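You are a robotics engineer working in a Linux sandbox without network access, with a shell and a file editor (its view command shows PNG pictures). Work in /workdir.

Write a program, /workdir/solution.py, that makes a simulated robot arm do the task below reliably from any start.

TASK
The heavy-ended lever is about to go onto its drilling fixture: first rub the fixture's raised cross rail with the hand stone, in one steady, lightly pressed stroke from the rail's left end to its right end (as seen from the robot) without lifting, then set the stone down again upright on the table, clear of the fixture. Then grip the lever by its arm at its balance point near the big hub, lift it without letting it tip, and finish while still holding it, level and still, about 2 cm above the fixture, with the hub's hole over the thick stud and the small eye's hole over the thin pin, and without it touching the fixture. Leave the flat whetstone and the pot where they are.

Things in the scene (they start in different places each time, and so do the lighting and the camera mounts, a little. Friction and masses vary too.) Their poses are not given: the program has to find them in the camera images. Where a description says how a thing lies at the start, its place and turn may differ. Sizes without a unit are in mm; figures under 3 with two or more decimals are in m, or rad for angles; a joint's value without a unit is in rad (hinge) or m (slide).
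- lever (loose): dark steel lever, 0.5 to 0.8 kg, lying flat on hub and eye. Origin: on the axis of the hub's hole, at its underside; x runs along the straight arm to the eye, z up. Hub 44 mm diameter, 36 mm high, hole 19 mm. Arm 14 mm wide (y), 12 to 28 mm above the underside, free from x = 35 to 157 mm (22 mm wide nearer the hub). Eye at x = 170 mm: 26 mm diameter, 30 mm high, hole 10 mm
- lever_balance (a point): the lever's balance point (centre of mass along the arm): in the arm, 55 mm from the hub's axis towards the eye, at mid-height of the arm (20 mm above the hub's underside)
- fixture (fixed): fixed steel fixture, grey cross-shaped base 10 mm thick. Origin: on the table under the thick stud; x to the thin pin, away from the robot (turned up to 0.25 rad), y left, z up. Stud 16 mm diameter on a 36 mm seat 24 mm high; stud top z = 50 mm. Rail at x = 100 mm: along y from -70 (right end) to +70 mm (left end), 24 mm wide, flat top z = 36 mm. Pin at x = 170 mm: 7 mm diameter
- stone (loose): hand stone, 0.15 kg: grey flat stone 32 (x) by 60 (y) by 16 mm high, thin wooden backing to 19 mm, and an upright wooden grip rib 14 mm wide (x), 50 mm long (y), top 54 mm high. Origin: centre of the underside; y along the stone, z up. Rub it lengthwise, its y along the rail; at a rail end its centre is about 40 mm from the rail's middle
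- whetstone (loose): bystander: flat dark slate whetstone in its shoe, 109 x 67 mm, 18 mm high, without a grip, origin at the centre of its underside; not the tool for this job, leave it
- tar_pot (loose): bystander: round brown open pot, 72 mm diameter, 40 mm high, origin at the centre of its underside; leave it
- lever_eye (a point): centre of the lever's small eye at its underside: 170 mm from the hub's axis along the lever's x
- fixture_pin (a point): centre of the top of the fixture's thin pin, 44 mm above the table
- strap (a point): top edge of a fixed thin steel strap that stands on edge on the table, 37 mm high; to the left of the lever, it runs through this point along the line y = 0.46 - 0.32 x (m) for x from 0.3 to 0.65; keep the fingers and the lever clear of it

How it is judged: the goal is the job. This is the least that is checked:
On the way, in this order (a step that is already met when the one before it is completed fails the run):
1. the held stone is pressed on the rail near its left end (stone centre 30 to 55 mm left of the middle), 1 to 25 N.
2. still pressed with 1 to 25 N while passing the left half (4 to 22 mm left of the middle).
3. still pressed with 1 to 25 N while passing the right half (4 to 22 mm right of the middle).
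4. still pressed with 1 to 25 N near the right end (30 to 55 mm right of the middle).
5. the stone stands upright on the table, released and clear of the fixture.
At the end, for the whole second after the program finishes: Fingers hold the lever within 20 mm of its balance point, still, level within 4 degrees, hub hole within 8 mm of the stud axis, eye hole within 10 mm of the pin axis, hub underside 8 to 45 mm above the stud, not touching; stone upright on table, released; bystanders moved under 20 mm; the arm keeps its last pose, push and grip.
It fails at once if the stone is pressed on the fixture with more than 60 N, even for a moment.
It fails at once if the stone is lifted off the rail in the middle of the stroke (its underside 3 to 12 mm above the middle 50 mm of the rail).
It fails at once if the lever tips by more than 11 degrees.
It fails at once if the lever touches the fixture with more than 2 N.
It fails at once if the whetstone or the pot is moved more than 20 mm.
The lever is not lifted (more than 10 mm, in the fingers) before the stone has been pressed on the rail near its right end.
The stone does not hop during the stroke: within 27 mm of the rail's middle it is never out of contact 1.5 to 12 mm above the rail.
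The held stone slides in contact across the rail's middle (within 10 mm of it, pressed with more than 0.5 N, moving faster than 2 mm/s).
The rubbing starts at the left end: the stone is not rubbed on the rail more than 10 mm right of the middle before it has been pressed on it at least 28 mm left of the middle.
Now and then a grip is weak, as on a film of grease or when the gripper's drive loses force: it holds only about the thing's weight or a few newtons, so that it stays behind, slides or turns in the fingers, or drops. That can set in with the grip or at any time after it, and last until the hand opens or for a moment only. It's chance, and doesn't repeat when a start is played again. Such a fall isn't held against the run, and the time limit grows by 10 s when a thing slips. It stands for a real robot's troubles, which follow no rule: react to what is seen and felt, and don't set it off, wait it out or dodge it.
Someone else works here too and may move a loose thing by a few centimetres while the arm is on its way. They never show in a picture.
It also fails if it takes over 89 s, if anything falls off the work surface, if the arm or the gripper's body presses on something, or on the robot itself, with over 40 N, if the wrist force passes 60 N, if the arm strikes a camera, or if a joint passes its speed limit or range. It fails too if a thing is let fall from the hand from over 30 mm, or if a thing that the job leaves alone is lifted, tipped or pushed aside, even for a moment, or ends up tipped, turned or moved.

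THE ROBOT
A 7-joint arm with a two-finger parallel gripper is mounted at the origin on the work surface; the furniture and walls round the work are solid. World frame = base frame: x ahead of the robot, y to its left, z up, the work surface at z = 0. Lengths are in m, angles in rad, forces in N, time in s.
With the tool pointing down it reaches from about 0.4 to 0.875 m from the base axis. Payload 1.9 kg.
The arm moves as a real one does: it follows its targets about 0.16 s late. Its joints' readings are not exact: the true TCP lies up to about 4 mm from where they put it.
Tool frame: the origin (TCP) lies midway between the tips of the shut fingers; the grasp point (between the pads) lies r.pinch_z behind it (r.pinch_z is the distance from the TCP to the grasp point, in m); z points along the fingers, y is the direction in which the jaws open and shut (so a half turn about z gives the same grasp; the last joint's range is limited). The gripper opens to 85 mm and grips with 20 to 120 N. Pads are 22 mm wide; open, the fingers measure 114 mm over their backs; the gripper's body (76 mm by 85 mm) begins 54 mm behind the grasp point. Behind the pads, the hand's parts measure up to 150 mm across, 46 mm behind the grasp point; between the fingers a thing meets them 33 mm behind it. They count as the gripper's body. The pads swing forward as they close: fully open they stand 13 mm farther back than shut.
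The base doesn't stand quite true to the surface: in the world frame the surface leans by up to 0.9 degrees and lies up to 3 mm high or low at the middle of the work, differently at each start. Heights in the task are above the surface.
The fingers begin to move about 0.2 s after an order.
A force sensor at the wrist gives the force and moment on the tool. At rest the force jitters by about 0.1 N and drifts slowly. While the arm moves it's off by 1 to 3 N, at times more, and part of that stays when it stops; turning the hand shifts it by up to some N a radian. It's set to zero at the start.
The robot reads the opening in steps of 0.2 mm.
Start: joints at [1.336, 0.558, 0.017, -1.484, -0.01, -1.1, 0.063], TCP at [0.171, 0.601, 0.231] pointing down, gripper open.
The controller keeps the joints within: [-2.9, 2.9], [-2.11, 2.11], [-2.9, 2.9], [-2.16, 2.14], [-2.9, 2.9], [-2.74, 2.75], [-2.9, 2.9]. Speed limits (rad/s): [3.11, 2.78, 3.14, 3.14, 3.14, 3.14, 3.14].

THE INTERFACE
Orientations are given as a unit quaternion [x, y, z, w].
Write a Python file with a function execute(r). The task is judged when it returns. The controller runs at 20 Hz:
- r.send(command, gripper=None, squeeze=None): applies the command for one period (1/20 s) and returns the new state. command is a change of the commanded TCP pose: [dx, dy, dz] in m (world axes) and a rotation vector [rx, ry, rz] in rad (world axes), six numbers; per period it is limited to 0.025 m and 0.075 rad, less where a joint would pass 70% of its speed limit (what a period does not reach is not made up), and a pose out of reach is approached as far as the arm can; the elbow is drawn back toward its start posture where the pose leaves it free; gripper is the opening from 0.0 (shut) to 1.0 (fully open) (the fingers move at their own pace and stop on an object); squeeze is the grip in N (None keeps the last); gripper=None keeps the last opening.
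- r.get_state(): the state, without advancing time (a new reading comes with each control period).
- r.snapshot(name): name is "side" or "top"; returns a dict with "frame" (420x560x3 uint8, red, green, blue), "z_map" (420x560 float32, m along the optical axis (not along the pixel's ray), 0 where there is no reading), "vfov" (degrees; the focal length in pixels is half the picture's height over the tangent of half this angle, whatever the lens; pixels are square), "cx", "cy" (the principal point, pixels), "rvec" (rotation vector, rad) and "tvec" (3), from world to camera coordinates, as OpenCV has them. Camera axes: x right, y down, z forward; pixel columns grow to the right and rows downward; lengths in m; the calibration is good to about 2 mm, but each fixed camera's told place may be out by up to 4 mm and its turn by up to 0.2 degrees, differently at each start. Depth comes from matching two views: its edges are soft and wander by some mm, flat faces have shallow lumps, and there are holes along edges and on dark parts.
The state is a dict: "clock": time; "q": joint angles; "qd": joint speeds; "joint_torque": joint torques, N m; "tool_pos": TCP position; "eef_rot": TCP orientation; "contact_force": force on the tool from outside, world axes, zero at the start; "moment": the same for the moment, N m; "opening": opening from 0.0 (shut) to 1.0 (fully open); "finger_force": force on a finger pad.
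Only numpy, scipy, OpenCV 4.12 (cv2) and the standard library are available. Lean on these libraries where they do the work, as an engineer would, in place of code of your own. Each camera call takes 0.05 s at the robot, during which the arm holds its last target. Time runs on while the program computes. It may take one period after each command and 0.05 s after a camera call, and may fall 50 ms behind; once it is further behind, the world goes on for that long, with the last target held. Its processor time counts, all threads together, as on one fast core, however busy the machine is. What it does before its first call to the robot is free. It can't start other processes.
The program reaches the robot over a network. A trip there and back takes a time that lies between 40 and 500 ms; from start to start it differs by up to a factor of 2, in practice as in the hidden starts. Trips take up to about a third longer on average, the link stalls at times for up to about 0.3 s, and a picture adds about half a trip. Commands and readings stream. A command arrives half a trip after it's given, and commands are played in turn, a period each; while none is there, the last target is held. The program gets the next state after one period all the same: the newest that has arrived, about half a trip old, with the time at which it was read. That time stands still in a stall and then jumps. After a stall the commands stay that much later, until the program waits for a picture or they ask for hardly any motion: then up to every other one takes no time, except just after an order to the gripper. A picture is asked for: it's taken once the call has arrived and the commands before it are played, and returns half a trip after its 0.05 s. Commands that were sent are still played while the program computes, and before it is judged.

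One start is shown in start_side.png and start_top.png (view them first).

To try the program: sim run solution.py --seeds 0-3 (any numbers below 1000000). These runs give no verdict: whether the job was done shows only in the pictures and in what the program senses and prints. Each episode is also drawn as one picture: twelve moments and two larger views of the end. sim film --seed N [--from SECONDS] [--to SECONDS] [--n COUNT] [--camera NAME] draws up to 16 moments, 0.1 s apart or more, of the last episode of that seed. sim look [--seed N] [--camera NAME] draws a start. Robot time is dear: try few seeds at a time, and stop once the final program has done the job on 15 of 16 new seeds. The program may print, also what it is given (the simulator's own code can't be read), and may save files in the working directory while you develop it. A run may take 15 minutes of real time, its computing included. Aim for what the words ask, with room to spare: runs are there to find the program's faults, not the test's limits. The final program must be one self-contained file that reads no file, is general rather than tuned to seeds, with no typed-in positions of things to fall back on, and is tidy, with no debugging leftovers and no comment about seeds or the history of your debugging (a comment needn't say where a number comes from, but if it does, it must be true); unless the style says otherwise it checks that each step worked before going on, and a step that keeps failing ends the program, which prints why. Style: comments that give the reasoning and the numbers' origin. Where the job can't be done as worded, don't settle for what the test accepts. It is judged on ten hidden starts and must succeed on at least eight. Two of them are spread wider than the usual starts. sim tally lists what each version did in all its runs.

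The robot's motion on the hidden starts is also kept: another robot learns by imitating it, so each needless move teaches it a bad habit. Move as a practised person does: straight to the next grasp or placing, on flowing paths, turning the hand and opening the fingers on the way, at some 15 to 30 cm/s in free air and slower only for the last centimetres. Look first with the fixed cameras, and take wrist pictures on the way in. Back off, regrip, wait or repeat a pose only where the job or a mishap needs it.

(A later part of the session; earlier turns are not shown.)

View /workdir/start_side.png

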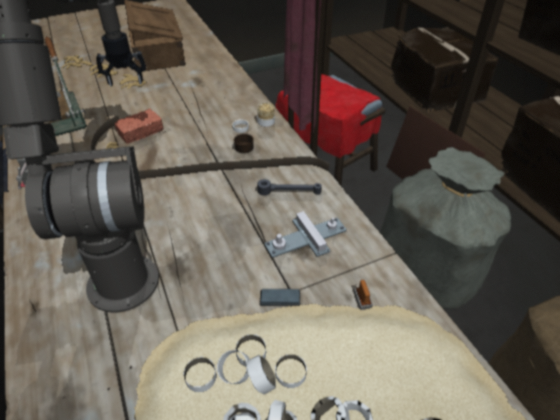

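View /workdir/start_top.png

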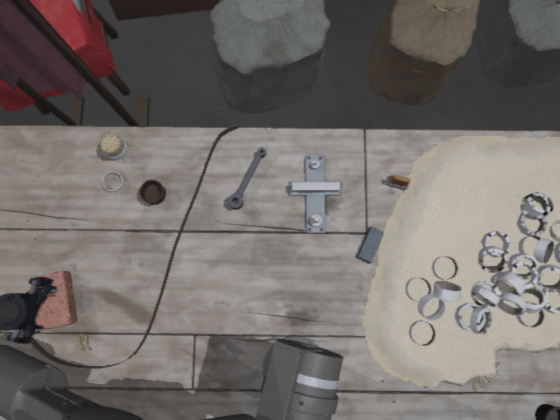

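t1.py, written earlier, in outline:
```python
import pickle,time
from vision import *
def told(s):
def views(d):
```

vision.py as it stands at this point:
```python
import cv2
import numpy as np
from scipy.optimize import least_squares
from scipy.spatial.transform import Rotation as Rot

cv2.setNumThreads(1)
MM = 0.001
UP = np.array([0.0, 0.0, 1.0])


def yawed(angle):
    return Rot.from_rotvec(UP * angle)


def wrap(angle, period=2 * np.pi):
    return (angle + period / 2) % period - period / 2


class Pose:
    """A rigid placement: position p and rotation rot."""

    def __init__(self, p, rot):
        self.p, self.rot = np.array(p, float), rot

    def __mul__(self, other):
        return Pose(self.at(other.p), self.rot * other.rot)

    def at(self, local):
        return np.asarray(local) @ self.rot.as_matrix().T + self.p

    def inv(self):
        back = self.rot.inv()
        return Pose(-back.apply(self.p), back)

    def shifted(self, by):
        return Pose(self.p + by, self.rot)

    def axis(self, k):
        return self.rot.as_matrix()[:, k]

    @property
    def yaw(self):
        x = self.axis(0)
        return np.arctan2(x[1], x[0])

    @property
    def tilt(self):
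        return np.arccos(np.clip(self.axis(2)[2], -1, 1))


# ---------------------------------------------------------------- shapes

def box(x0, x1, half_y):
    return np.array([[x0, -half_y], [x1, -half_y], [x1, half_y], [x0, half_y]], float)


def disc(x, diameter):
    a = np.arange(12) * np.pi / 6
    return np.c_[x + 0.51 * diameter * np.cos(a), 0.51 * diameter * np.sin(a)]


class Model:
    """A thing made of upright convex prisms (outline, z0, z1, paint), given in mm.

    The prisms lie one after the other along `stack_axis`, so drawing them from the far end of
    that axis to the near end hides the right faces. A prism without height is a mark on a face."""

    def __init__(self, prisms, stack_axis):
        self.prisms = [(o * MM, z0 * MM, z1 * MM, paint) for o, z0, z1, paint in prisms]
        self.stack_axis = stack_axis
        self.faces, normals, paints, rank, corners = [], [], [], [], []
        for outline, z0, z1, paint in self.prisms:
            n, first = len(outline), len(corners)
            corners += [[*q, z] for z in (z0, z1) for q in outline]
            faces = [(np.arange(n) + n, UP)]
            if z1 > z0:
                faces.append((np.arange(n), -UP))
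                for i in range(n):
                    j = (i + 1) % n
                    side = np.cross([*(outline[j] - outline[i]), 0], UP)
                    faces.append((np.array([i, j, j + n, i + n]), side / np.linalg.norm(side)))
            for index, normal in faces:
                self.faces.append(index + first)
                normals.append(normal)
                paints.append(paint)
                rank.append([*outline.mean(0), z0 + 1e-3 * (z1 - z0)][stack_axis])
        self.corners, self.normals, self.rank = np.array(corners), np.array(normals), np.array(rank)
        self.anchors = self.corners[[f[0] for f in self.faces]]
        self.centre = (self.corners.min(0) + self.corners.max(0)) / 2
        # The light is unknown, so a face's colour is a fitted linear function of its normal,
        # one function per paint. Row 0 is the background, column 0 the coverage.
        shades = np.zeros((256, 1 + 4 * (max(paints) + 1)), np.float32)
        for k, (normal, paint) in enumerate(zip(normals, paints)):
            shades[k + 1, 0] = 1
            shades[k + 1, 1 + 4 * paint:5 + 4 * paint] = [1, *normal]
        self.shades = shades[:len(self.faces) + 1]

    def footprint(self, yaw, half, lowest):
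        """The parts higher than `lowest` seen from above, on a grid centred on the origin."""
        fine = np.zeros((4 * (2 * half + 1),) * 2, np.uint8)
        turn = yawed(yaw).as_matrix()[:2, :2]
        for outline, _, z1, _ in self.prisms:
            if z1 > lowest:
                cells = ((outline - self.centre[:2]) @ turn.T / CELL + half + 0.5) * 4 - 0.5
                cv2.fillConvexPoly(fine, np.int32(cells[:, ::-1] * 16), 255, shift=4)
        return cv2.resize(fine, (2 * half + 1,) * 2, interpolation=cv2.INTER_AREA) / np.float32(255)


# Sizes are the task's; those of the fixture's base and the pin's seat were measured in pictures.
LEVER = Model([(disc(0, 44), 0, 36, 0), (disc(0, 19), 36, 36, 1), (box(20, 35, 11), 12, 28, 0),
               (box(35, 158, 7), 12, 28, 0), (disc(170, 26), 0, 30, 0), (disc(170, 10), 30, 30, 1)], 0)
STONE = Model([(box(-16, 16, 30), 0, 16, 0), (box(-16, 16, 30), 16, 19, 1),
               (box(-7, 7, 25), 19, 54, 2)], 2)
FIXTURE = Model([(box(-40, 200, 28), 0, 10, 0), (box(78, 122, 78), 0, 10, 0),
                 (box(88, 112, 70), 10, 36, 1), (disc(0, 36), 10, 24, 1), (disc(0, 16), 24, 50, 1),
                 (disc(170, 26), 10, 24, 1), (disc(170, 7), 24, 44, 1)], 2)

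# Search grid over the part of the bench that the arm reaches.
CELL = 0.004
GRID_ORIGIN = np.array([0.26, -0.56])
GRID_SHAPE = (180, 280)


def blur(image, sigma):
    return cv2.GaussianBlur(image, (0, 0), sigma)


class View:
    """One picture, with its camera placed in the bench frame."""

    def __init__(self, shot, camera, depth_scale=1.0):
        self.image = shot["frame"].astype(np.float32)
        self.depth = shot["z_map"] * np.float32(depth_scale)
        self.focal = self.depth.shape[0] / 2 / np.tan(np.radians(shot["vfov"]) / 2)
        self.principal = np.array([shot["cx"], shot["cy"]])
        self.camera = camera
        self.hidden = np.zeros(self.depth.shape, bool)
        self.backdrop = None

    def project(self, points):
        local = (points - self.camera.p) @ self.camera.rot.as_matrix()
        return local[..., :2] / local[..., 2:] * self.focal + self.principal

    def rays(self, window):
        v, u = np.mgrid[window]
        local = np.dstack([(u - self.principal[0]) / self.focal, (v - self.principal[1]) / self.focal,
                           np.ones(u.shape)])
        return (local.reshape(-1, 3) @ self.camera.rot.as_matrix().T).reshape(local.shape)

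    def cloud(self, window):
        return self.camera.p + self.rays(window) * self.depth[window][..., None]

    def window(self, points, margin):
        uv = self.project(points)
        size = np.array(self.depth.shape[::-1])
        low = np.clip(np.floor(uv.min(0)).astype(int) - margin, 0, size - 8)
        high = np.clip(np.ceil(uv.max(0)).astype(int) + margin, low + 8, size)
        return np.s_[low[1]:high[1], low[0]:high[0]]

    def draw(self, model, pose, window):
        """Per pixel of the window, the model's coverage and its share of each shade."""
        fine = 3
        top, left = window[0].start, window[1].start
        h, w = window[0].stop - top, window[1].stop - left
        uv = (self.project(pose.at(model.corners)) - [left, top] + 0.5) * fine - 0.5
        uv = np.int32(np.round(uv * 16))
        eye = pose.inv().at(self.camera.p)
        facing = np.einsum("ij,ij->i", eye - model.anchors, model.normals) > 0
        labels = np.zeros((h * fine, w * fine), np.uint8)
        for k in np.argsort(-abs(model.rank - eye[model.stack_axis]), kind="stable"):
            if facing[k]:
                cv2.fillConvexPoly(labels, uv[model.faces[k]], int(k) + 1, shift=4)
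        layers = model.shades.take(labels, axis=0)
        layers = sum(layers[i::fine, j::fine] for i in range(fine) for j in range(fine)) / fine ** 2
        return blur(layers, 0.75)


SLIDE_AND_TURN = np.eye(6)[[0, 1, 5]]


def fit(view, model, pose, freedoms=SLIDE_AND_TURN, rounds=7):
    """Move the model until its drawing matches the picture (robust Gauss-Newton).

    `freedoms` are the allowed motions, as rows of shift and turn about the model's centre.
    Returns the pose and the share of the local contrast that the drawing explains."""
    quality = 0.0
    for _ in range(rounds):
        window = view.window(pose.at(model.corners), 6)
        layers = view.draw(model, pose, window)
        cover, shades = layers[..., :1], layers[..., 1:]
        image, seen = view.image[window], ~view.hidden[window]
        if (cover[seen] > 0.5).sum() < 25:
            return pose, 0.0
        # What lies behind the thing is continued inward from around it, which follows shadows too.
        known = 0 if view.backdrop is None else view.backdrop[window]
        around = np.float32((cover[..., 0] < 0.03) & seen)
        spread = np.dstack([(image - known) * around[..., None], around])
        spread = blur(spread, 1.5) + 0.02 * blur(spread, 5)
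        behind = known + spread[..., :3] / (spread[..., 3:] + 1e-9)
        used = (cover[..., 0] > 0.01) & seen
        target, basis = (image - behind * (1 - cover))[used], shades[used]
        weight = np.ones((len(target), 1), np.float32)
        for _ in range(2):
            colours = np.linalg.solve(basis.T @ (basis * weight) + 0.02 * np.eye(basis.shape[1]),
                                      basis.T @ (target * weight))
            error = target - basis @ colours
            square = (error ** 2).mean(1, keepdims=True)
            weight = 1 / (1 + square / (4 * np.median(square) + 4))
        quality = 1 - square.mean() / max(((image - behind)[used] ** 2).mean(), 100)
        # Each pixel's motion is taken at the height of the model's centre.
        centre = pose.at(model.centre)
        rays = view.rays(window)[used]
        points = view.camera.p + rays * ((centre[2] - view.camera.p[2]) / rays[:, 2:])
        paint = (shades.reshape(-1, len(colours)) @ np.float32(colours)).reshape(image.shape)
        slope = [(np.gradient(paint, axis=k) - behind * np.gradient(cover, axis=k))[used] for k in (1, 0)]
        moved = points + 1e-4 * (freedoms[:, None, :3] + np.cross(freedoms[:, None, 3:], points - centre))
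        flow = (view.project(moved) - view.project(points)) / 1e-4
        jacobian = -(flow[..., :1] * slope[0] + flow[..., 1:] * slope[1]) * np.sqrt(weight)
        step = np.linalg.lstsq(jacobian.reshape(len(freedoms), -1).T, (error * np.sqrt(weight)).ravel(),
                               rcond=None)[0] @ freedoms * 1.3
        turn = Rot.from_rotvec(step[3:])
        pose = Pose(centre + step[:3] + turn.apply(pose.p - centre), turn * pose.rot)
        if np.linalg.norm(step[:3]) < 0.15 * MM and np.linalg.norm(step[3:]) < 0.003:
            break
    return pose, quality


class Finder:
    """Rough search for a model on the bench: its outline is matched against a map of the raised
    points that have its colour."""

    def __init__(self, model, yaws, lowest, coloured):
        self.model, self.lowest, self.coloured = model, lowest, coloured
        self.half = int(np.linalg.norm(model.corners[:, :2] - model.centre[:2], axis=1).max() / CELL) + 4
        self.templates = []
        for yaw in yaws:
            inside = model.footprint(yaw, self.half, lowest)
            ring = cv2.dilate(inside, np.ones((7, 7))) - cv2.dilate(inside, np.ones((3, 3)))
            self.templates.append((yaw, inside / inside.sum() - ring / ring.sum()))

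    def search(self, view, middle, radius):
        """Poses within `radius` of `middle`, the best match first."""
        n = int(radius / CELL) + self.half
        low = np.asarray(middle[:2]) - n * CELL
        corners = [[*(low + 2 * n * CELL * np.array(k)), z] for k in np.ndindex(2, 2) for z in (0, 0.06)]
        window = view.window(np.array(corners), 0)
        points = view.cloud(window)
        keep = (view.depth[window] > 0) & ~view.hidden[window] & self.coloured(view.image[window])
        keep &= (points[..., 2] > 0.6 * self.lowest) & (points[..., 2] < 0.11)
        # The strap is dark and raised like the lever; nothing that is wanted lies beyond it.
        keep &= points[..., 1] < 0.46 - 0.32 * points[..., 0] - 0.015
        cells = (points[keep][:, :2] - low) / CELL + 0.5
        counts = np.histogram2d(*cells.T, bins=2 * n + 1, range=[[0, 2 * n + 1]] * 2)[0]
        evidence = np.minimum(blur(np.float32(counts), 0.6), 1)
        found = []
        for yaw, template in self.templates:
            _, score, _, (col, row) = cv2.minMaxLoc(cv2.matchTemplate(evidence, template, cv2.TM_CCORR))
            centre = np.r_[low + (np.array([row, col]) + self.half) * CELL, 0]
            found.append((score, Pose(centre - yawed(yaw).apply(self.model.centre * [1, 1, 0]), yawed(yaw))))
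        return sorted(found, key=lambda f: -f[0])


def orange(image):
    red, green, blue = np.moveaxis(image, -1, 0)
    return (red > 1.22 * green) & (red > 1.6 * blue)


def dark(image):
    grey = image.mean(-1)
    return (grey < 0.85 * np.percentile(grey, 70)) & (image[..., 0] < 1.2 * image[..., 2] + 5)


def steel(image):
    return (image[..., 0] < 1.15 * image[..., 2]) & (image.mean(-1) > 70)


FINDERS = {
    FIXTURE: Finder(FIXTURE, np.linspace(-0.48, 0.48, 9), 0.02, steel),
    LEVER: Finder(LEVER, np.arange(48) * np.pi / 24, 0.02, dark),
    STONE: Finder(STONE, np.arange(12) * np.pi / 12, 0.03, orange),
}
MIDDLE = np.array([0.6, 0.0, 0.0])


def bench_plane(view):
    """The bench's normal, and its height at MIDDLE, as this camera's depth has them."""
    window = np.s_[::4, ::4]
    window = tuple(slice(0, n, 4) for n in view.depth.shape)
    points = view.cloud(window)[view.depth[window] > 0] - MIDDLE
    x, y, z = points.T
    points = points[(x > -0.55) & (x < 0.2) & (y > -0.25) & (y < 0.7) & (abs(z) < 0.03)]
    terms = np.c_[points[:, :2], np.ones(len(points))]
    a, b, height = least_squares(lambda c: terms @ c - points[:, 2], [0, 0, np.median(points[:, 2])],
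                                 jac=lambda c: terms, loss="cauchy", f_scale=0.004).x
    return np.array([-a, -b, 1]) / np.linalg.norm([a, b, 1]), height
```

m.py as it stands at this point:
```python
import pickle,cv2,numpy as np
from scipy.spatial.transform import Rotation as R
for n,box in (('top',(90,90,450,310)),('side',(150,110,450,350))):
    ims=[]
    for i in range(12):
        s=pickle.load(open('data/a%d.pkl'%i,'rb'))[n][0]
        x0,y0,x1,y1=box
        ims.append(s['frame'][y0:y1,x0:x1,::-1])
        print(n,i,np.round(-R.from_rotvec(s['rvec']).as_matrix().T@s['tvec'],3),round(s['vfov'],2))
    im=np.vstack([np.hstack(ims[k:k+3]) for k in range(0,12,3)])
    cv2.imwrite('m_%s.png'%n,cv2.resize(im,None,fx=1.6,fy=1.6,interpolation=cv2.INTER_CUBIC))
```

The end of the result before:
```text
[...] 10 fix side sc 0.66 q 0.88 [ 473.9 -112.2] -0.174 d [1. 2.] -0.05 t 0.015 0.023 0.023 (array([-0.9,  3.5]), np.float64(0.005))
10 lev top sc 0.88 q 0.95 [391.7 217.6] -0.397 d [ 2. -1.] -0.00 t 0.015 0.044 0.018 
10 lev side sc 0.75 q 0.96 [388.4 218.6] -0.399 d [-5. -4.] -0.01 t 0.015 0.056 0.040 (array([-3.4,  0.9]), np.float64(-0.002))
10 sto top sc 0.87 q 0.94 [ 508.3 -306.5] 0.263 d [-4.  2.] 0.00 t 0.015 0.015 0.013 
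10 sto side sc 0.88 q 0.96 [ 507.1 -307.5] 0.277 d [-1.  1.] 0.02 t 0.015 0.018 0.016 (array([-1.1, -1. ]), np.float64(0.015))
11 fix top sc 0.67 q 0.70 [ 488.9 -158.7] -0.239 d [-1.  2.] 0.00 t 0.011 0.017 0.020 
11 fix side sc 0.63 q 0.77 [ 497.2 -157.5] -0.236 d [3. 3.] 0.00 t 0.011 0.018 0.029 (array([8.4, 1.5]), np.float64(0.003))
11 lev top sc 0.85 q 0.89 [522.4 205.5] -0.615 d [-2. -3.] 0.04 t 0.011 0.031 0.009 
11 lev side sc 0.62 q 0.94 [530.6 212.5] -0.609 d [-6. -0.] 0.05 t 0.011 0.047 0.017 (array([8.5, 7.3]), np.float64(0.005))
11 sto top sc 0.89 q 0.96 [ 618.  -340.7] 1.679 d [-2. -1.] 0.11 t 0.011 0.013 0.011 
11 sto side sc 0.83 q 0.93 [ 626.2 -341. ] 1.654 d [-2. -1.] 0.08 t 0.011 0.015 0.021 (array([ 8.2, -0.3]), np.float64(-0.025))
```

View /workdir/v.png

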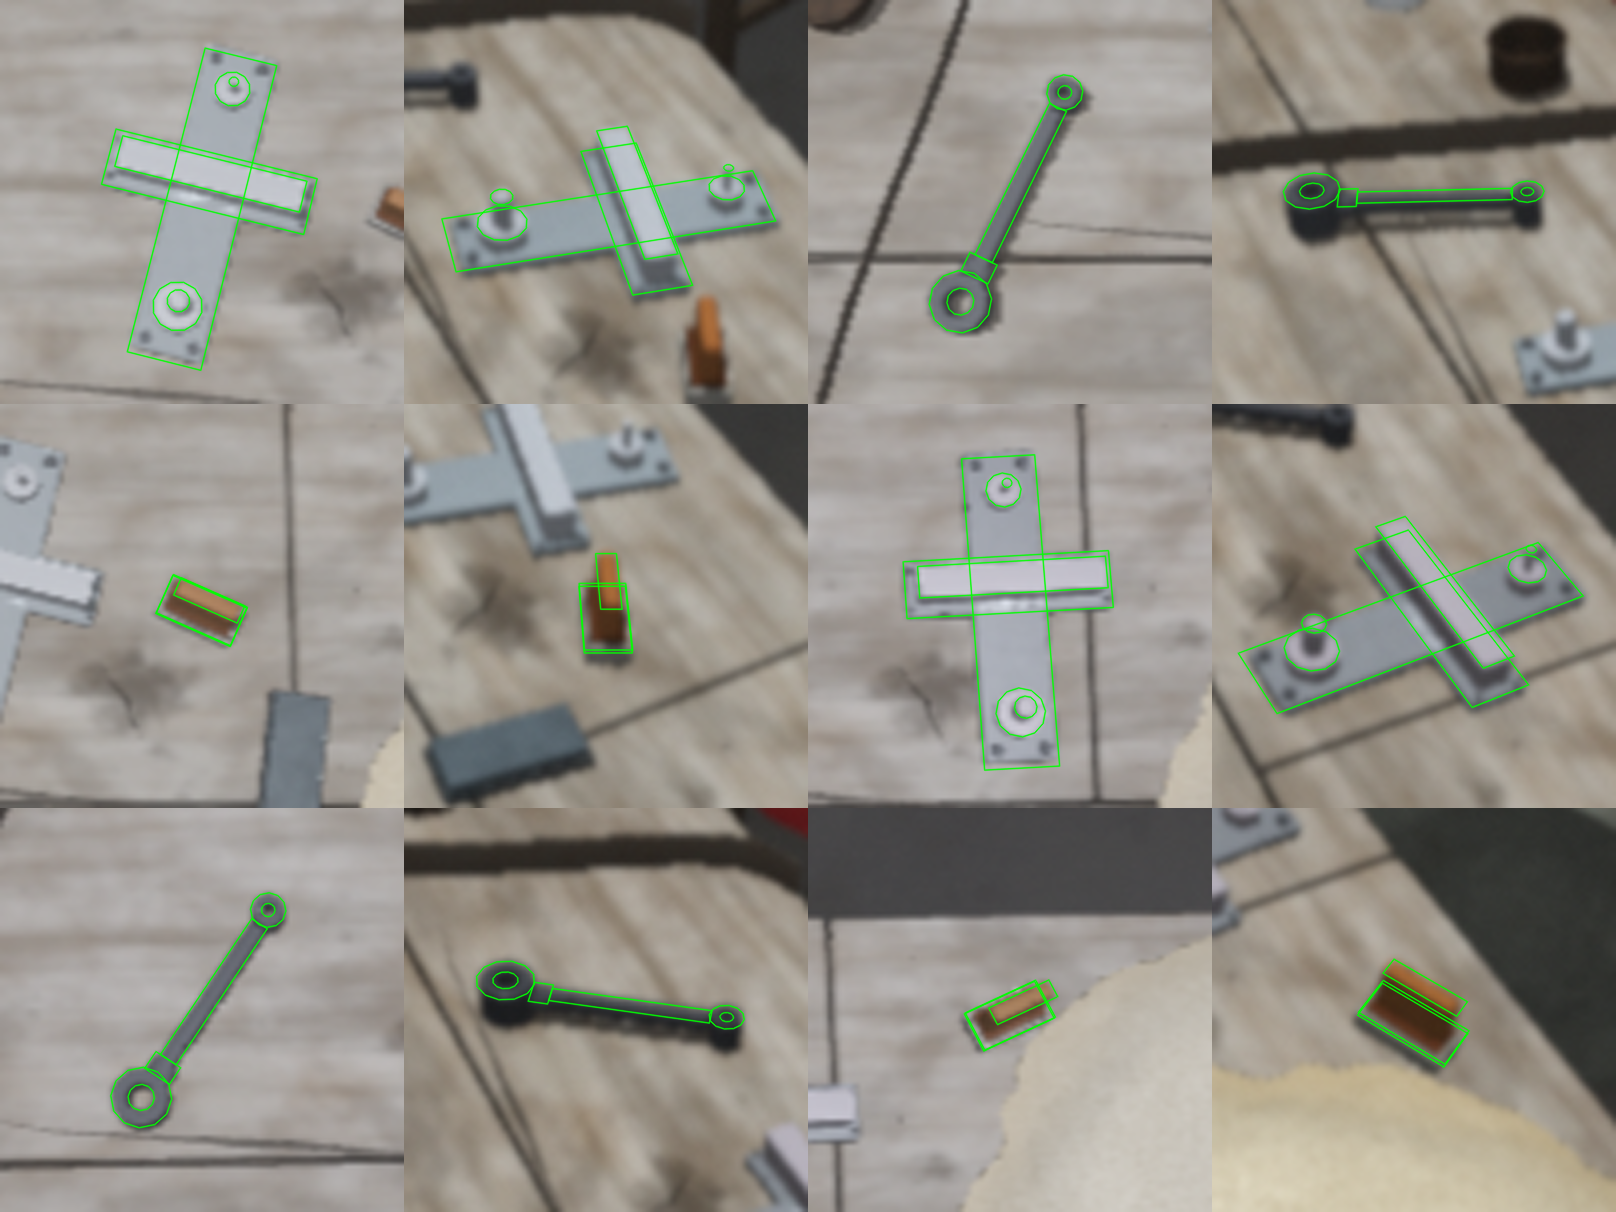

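```bash
cd /workdir; python3 - <<'E'
s=open('vision.py').read()
s=s.replace('''        layers = model.shades.take(labels, axis=0)
''','''        layers = model.shades.take(labels, axis=0)
''')
s=s.replace('''        return blur(layers, 0.75)
''','''        # The depth of the drawn faces, spread a little past the outline, gives each pixel a point.
        rays, face = self.rays(window), labels[1::fine, 1::fine].astype(int) - 1
        normals = model.normals @ pose.rot.as_matrix().T
        reach = np.einsum("ij,ij->i", model.anchors - eye, model.normals)
        centre = (pose.at(model.centre) - self.camera.p) @ self.camera.axis(2)
        depth = reach[face] / np.minimum((rays * normals[face]).sum(-1), -1e-3) - centre
        drawn = np.float32(face >= 0)
        depth = centre + blur(np.float32(np.clip(depth, -0.12, 0.12)) * drawn, 1) / (blur(drawn, 1) + 1e-6)
        return blur(layers, BLUR[0]), self.camera.p + rays * depth[..., None]
''')
s=s.replace("layers = view.draw(model, pose, window)","layers, points = view.draw(model, pose, window)")
s=s.replace('''        # Each pixel's motion is taken at the height of the model's centre.
        centre = pose.at(model.centre)
        rays = view.rays(window)[used]
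        points = view.camera.p + rays * ((centre[2] - view.camera.p[2]) / rays[:, 2:])
''','''        centre, points = pose.at(model.centre), points[used]
''')
s=s.replace("SLIDE_AND_TURN = ","BLUR=[0.75]\nSLIDE_AND_TURN = ")
open('vision.py','w').write(s)
E
cat > t2.py <<'E'
from t1 import *
acc={}
for i in range(12):
    V=views(pickle.load(open('data/a%d.pkl'%i,'rb')))
    for n,v in V.items():
        p,q=fit(v,FIXTURE,FINDERS[FIXTURE].search(v,MIDDLE,0.36)[0][1],rounds=12)
        X,Y=np.meshgrid(np.arange(-60,220,.25),np.arange(100,-100,-.25))
        uv=v.project(p.at(np.dstack([X,Y,0*X+10])*MM)).astype(np.float32)
        acc[n]=acc.get(n,0)+cv2.remap(v.image,uv[...,0],uv[...,1],cv2.INTER_CUBIC)/12
ims=[]
for n in acc:
    im=np.clip((acc[n][...,::-1]-40)*1.5,0,255).astype(np.uint8).copy()
    for x in range(-60,220,20): cv2.putText(im,str(x),((x+60)*4,20),0,.5,(0,0,255)); im[::6,(x+60)*4]=(0,0,255)
    for y in range(-80,100,20): cv2.putText(im,str(y),(0,(100-y)*4),0,.5,(0,0,255)); im[(100-y)*4,::6]=(0,0,255)
    ims.append(im)
cv2.imwrite('v.png',np.vstack(ims))
ims=[]
for i in range(12):
    V=views(pickle.load(open('data/a%d.pkl'%i,'rb')))
    for n,v in V.items():
        p,q=fit(v,STONE,FINDERS[STONE].search(v,MIDDLE,0.36)[0][1],rounds=12)
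        ims.append(overlay(v,STONE,p,18,7))
cv2.imwrite('v2.png',np.vstack([np.hstack(ims[k:k+6]) for k in range(0,24,6)]))
E
export OMP_NUM_THREADS=1 OPENBLAS_NUM_THREADS=1; python3 t2.py
```

View /workdir/v.png

View /workdir/v2.png

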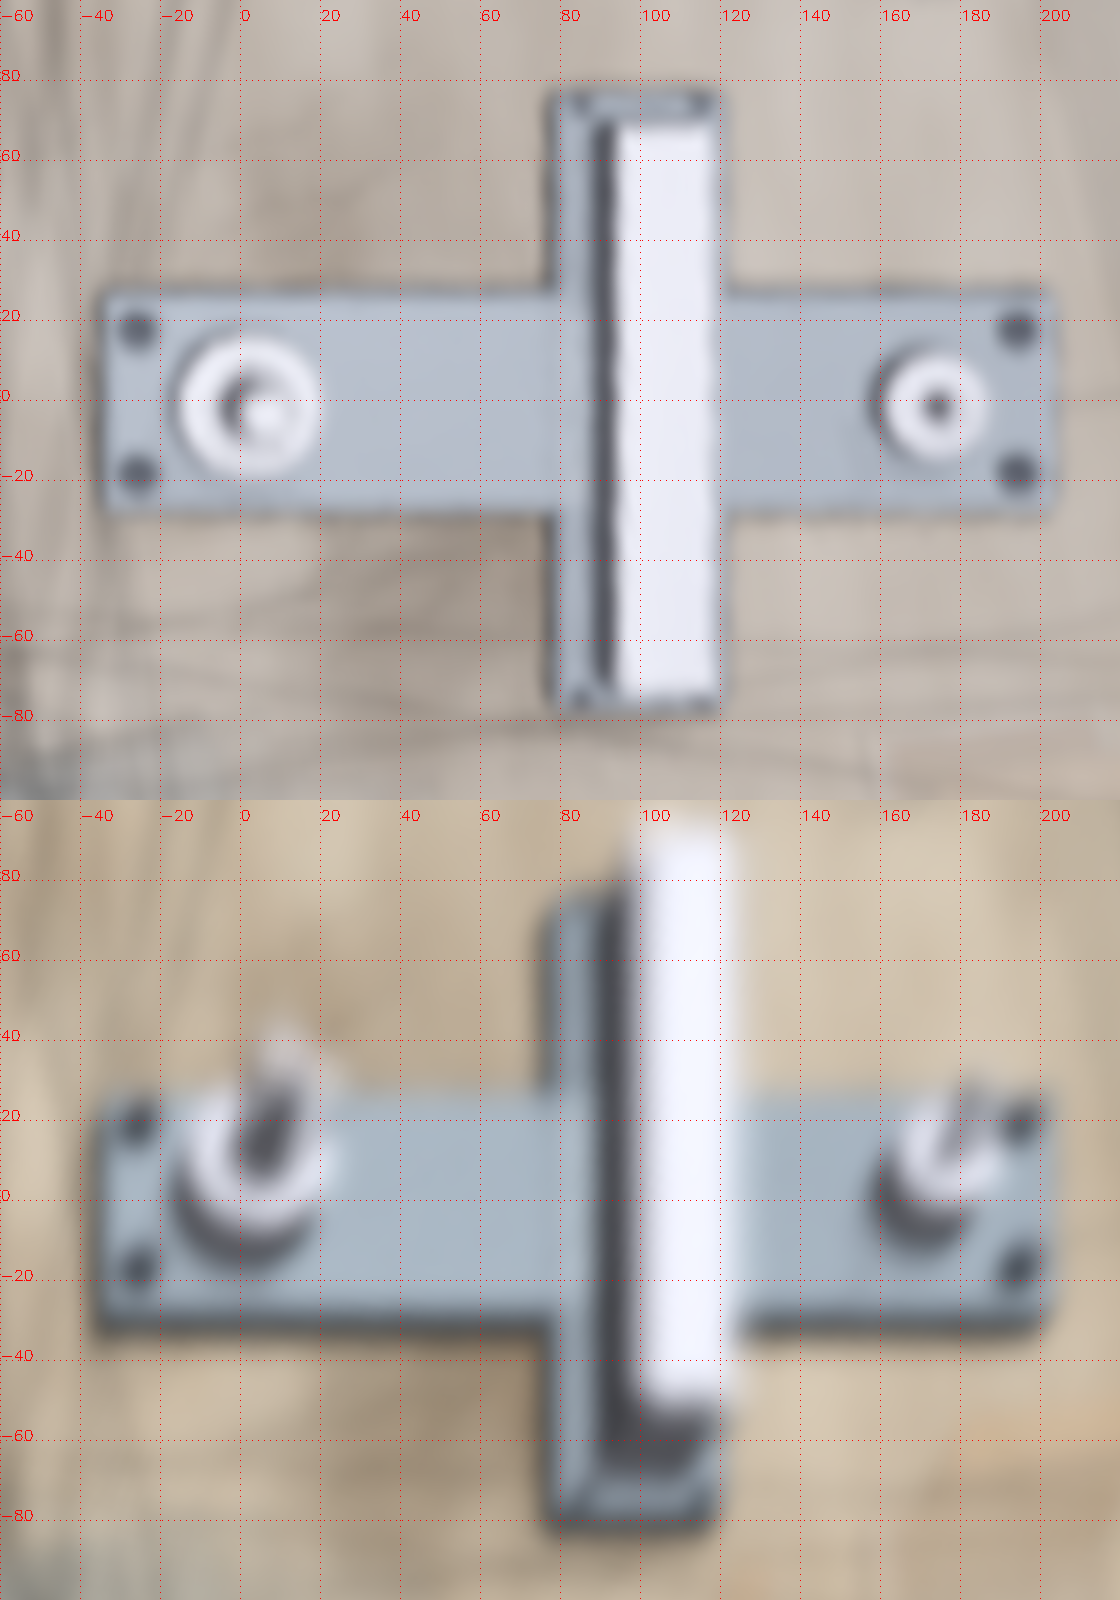

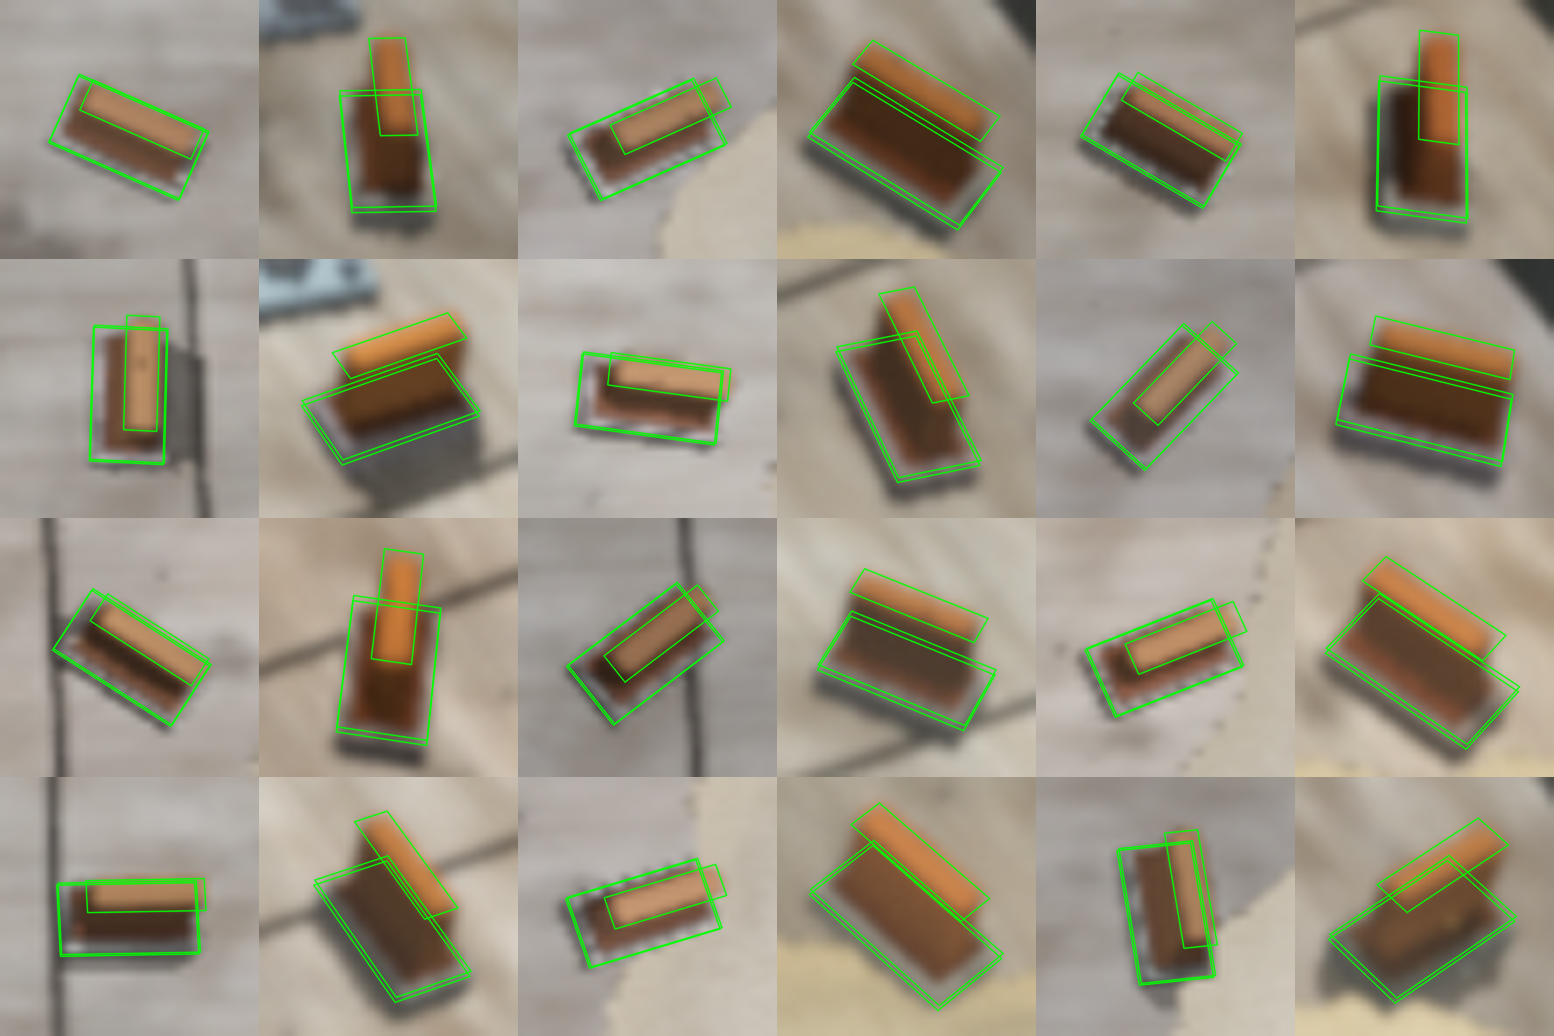

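```bash
cd /workdir; cat > t3.py <<'E'
from t1 import *
import vision
VS=[views(pickle.load(open('data/a%d.pkl'%i,'rb'))) for i in range(12)]
def fx(P):
    x0,x1,w,c,cl,sd,sh,bd,bx,by=P
    return Model([(box(x0,x1,w),0,10,0),(box(100-c,100+c,cl),0,10,0)]+[(disc(x,bd)+[0,y],10,10,2) for x in(x0+bx,x1-bx) for y in(-by,by)]+[(box(88,112,70),10,36,1),(disc(0,36),10,24,1),(disc(0,16),24,50,1),(disc(170,sd),10,sh,1),(disc(170,7),sh,44,1)],2)
def st(P):
    return Model([(box(-16,16,30),0,16,0),(box(-P[0],P[0],P[1]),16,19,1),(box(-7,7,25),19,54,2)],2)
for base,mk,P in ((STONE,st,[12.,27]),(FIXTURE,fx,[-34.,204,28,20,78,26,24,10,9,18])):
    P0={(i,n):fit(v,mk(P),FINDERS[base].search(v,MIDDLE,.36)[0][1],rounds=12)[0] for i,V in enumerate(VS) for n,v in V.items()}
    def ev(P,rep=False):
        m=mk(P); r={k:fit(VS[k[0]][k[1]],m,p,rounds=6 if rep else 2) for k,p in P0.items()}
        if rep: print(np.round([wrap(r[i,'top'][0].yaw-r[i,'side'][0].yaw,np.pi) for i in range(12)],3))
        return np.mean([np.log(1-q) for p,q in r.values()])
    best=ev(P)
    for it in range(2):
        for k in range(len(P)):
            for d in(1,-1):
                Q=list(P);Q[k]+=d;e=ev(Q)
                if e<best: best,P=e,Q;break
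        print(P,best)
    ev(P,True)
    for b in(.6,.75,.9,1.05):
        vision.BLUR[0]=b;print(b,ev(P))
    vision.BLUR[0]=.75
E
export OMP_NUM_THREADS=1 OPENBLAS_NUM_THREADS=1; time python3 t3.py
```

```text
[13.0, 26] -3.5969101072317593
[12.0, 26] -3.606985278905339
[ 0.023 -0.023  0.017 -0.042 -0.011  0.012  0.013  0.001 -0.013  0.029
 -0.001 -0.077]
0.6 -3.5156810850624787
0.75 -3.606985278905339
0.9 -3.618319820844023
1.05 -3.560453464880858
[-34.0, 204, 27, 20, 77, 26, 25, 10, 9, 18] -2.190063706585653
[-34.0, 204, 27, 20, 76, 26, 25, 10, 9, 18] -2.2080536608082197
[ 0.001  0.003  0.002 -0.009 -0.003  0.007 -0.002  0.001 -0.002 -0.003
 -0.005 -0.002]
0.6 -2.1558930651353854
0.75 -2.2080536608082197
0.9 -2.1740672926666083
1.05 -2.0860809170301704

real	0m16.861s
user	0m16.525s
sys	0m0.293s
```

```bash
cd /workdir; python3 - <<'E'
import re
s=open('vision.py').read()
s=s.replace("(box(-16, 16, 30), 16, 19, 1)","(box(-12, 12, 26), 16, 19, 1)")
a=s.index("FIXTURE = Model"); b=s.index("# Search grid")
s=s[:a]+'''FIXTURE = Model([(box(-34, 204, 27), 0, 10, 0), (box(80, 120, 76), 0, 10, 0),
                 *[(disc(x, 10) + [0, y], 10, 10, 2) for x in (-25, 195) for y in (-18, 18)],
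                 (box(88, 112, 70), 10, 36, 1), (disc(0, 36), 10, 24, 1), (disc(0, 16), 24, 50, 1),
                 (disc(170, 26), 10, 25, 1), (disc(170, 7), 25, 44, 1)], 2)

'''+s[b:]
s=s.replace("BLUR=[0.75]\n","").replace("BLUR[0]","0.8")
open('vision.py','w').write(s)
E
cat > exp_tail.py <<'E'

import pickle, time
def told(s):
    return Pose(s['tvec'],Rot.from_rotvec(s['rvec'])).inv()
DOWN=Rot.from_rotvec([np.pi,0,0])
def execute(r):
    log=[];pics={};marks=[]
    shots={n:r.snapshot(n) for n in('top','side')}; pics['first']=(shots,r.get_state())
    V={};N=[]
    for n,s in shots.items():
        cam=told(s); nrm,h=bench_plane(View(s,cam)); N.append(nrm)
        lean=Rot.align_vectors([nrm],[UP])[0]
        cam2=Pose(MIDDLE+lean.inv().apply(cam.p-MIDDLE),lean.inv()*cam.rot)
        V[n]=View(s,cam2,cam2.p[2]/(cam2.p[2]-h))
    lean=Rot.align_vectors([np.mean(N,0)],[UP])[0]
    W=Pose(MIDDLE-lean.apply(MIDDLE),lean)
    def find(m):
        p=FINDERS[m].search(V['top'],MIDDLE,.36)[0][1]
        a=fit(V['top'],m,p,rounds=10)[0]; b=fit(V['side'],m,a,rounds=12)[0]
        return Pose((a.p+b.p)/2,yawed(a.yaw+wrap(b.yaw-a.yaw)/2))
    fix,lev,sto=find(FIXTURE),find(LEVER),find(STONE)
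    st=r.get_state()
    cmd=[Pose(st['tool_pos'],Rot.from_quat(st['eef_rot']))]
    def step(P,**k):
        s=r.send(np.r_[P.p-cmd[0].p,(P.rot*cmd[0].rot.inv()).as_rotvec()],**k); cmd[0]=P
        log.append((P.p,P.rot.as_quat(),s)); return s
    def go(p,yaw,T,**k):
        marks.append(len(log))
        A=cmd[0];B=W*Pose(p,yawed(yaw)*DOWN); rv=(B.rot*A.rot.inv()).as_rotvec(); n=int(T*20)
        for i in range(1,n+1):
            u=.5-.5*np.cos(np.pi*i/n); step(Pose(A.p+u*(B.p-A.p),Rot.from_rotvec(rv*u)*A.rot),**k)
    def wait(T,**k):
        marks.append(len(log))
        for i in range(int(T*20)): s=step(cmd[0],**k)
        return s
    def pic(n): pics[n]=({c:r.snapshot(c) for c in('side','top')},r.get_state())
    ys=wrap(sto.yaw+np.pi/2-.3,np.pi)+.3
    go(sto.p+UP*.085,ys,4.5,gripper=.55); wait(.6); pic('hover')
    go(sto.p+UP*.028,ys,.9); wait(1.2,gripper=0,squeeze=60); pic('grip')
    go(sto.p+UP*.085,ys,.7);wait(.6)
    yr=ys+wrap(fix.yaw+np.pi/2-ys,np.pi)
    L=fix.at([.1,.043,.064]);Rr=fix.at([.1,-.043,.064])
    go(L+UP*.02,yr,1.8);go(L+UP*.006,yr,.5); s=wait(.6); pic('rail')
    f0=s['contact_force'][2]; z=0.006
    marks.append(len(log))
    while z>-.008:
        z-=.00015; s=step(W*Pose(L+UP*z,yawed(yr)*DOWN))
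        if s['contact_force'][2]-f0>6: break
    wait(.8); print('z',z)
    go(Rr+UP*z,yr,2.5); wait(.6); pic('end')
    go(Rr+UP*.02,yr,.5); go(sto.p+UP*.085,ys,1.3); go(sto.p+UP*.032,ys,.8); s=wait(.4)
    f0=s['contact_force'][2]; z=.032
    while z>.02:
        z-=.0003; s=step(W*Pose(sto.p+UP*z,yawed(ys)*DOWN))
        if s['contact_force'][2]-f0>3: break
    print('z',z)
    wait(.8,gripper=.55); go(sto.p+UP*.09,ys,.7)
    g=lev.at([.055,0,0])
    go(g+UP*.07,lev.yaw,2.5); wait(.5); pic('hover2')
    go(g+UP*.008,lev.yaw,.9); wait(1.2,gripper=0,squeeze=100); pic('grip2')
    go(g+UP*.08,lev.yaw,1.0); wait(.8); pic('lift')
    go(fix.at([.055,0,.079]),fix.yaw,1.6); wait(1); pic('final')
    pickle.dump(dict(log=log,pics=pics,marks=marks,W=(W.p,W.rot.as_quat())),open('/workdir/data/exp.pkl','wb'))
E
cat vision.py exp_tail.py > exp.py; sim run exp.py --seeds 0-0
```

```text
seed 0: ran (39.9 s, 0.17 s of it while the program computed)
  peaks (forces smoothed over 0.04 s; joint_speed as a share of its limit): {'wrist_N': 52.41, 'joint_speed': 0.37}
  printed:
    z -0.0010499999999999982
    z 0.025099999999999963
seed 0 drawn, picture: /workdir/pics/film_13_0.png
1 run
```

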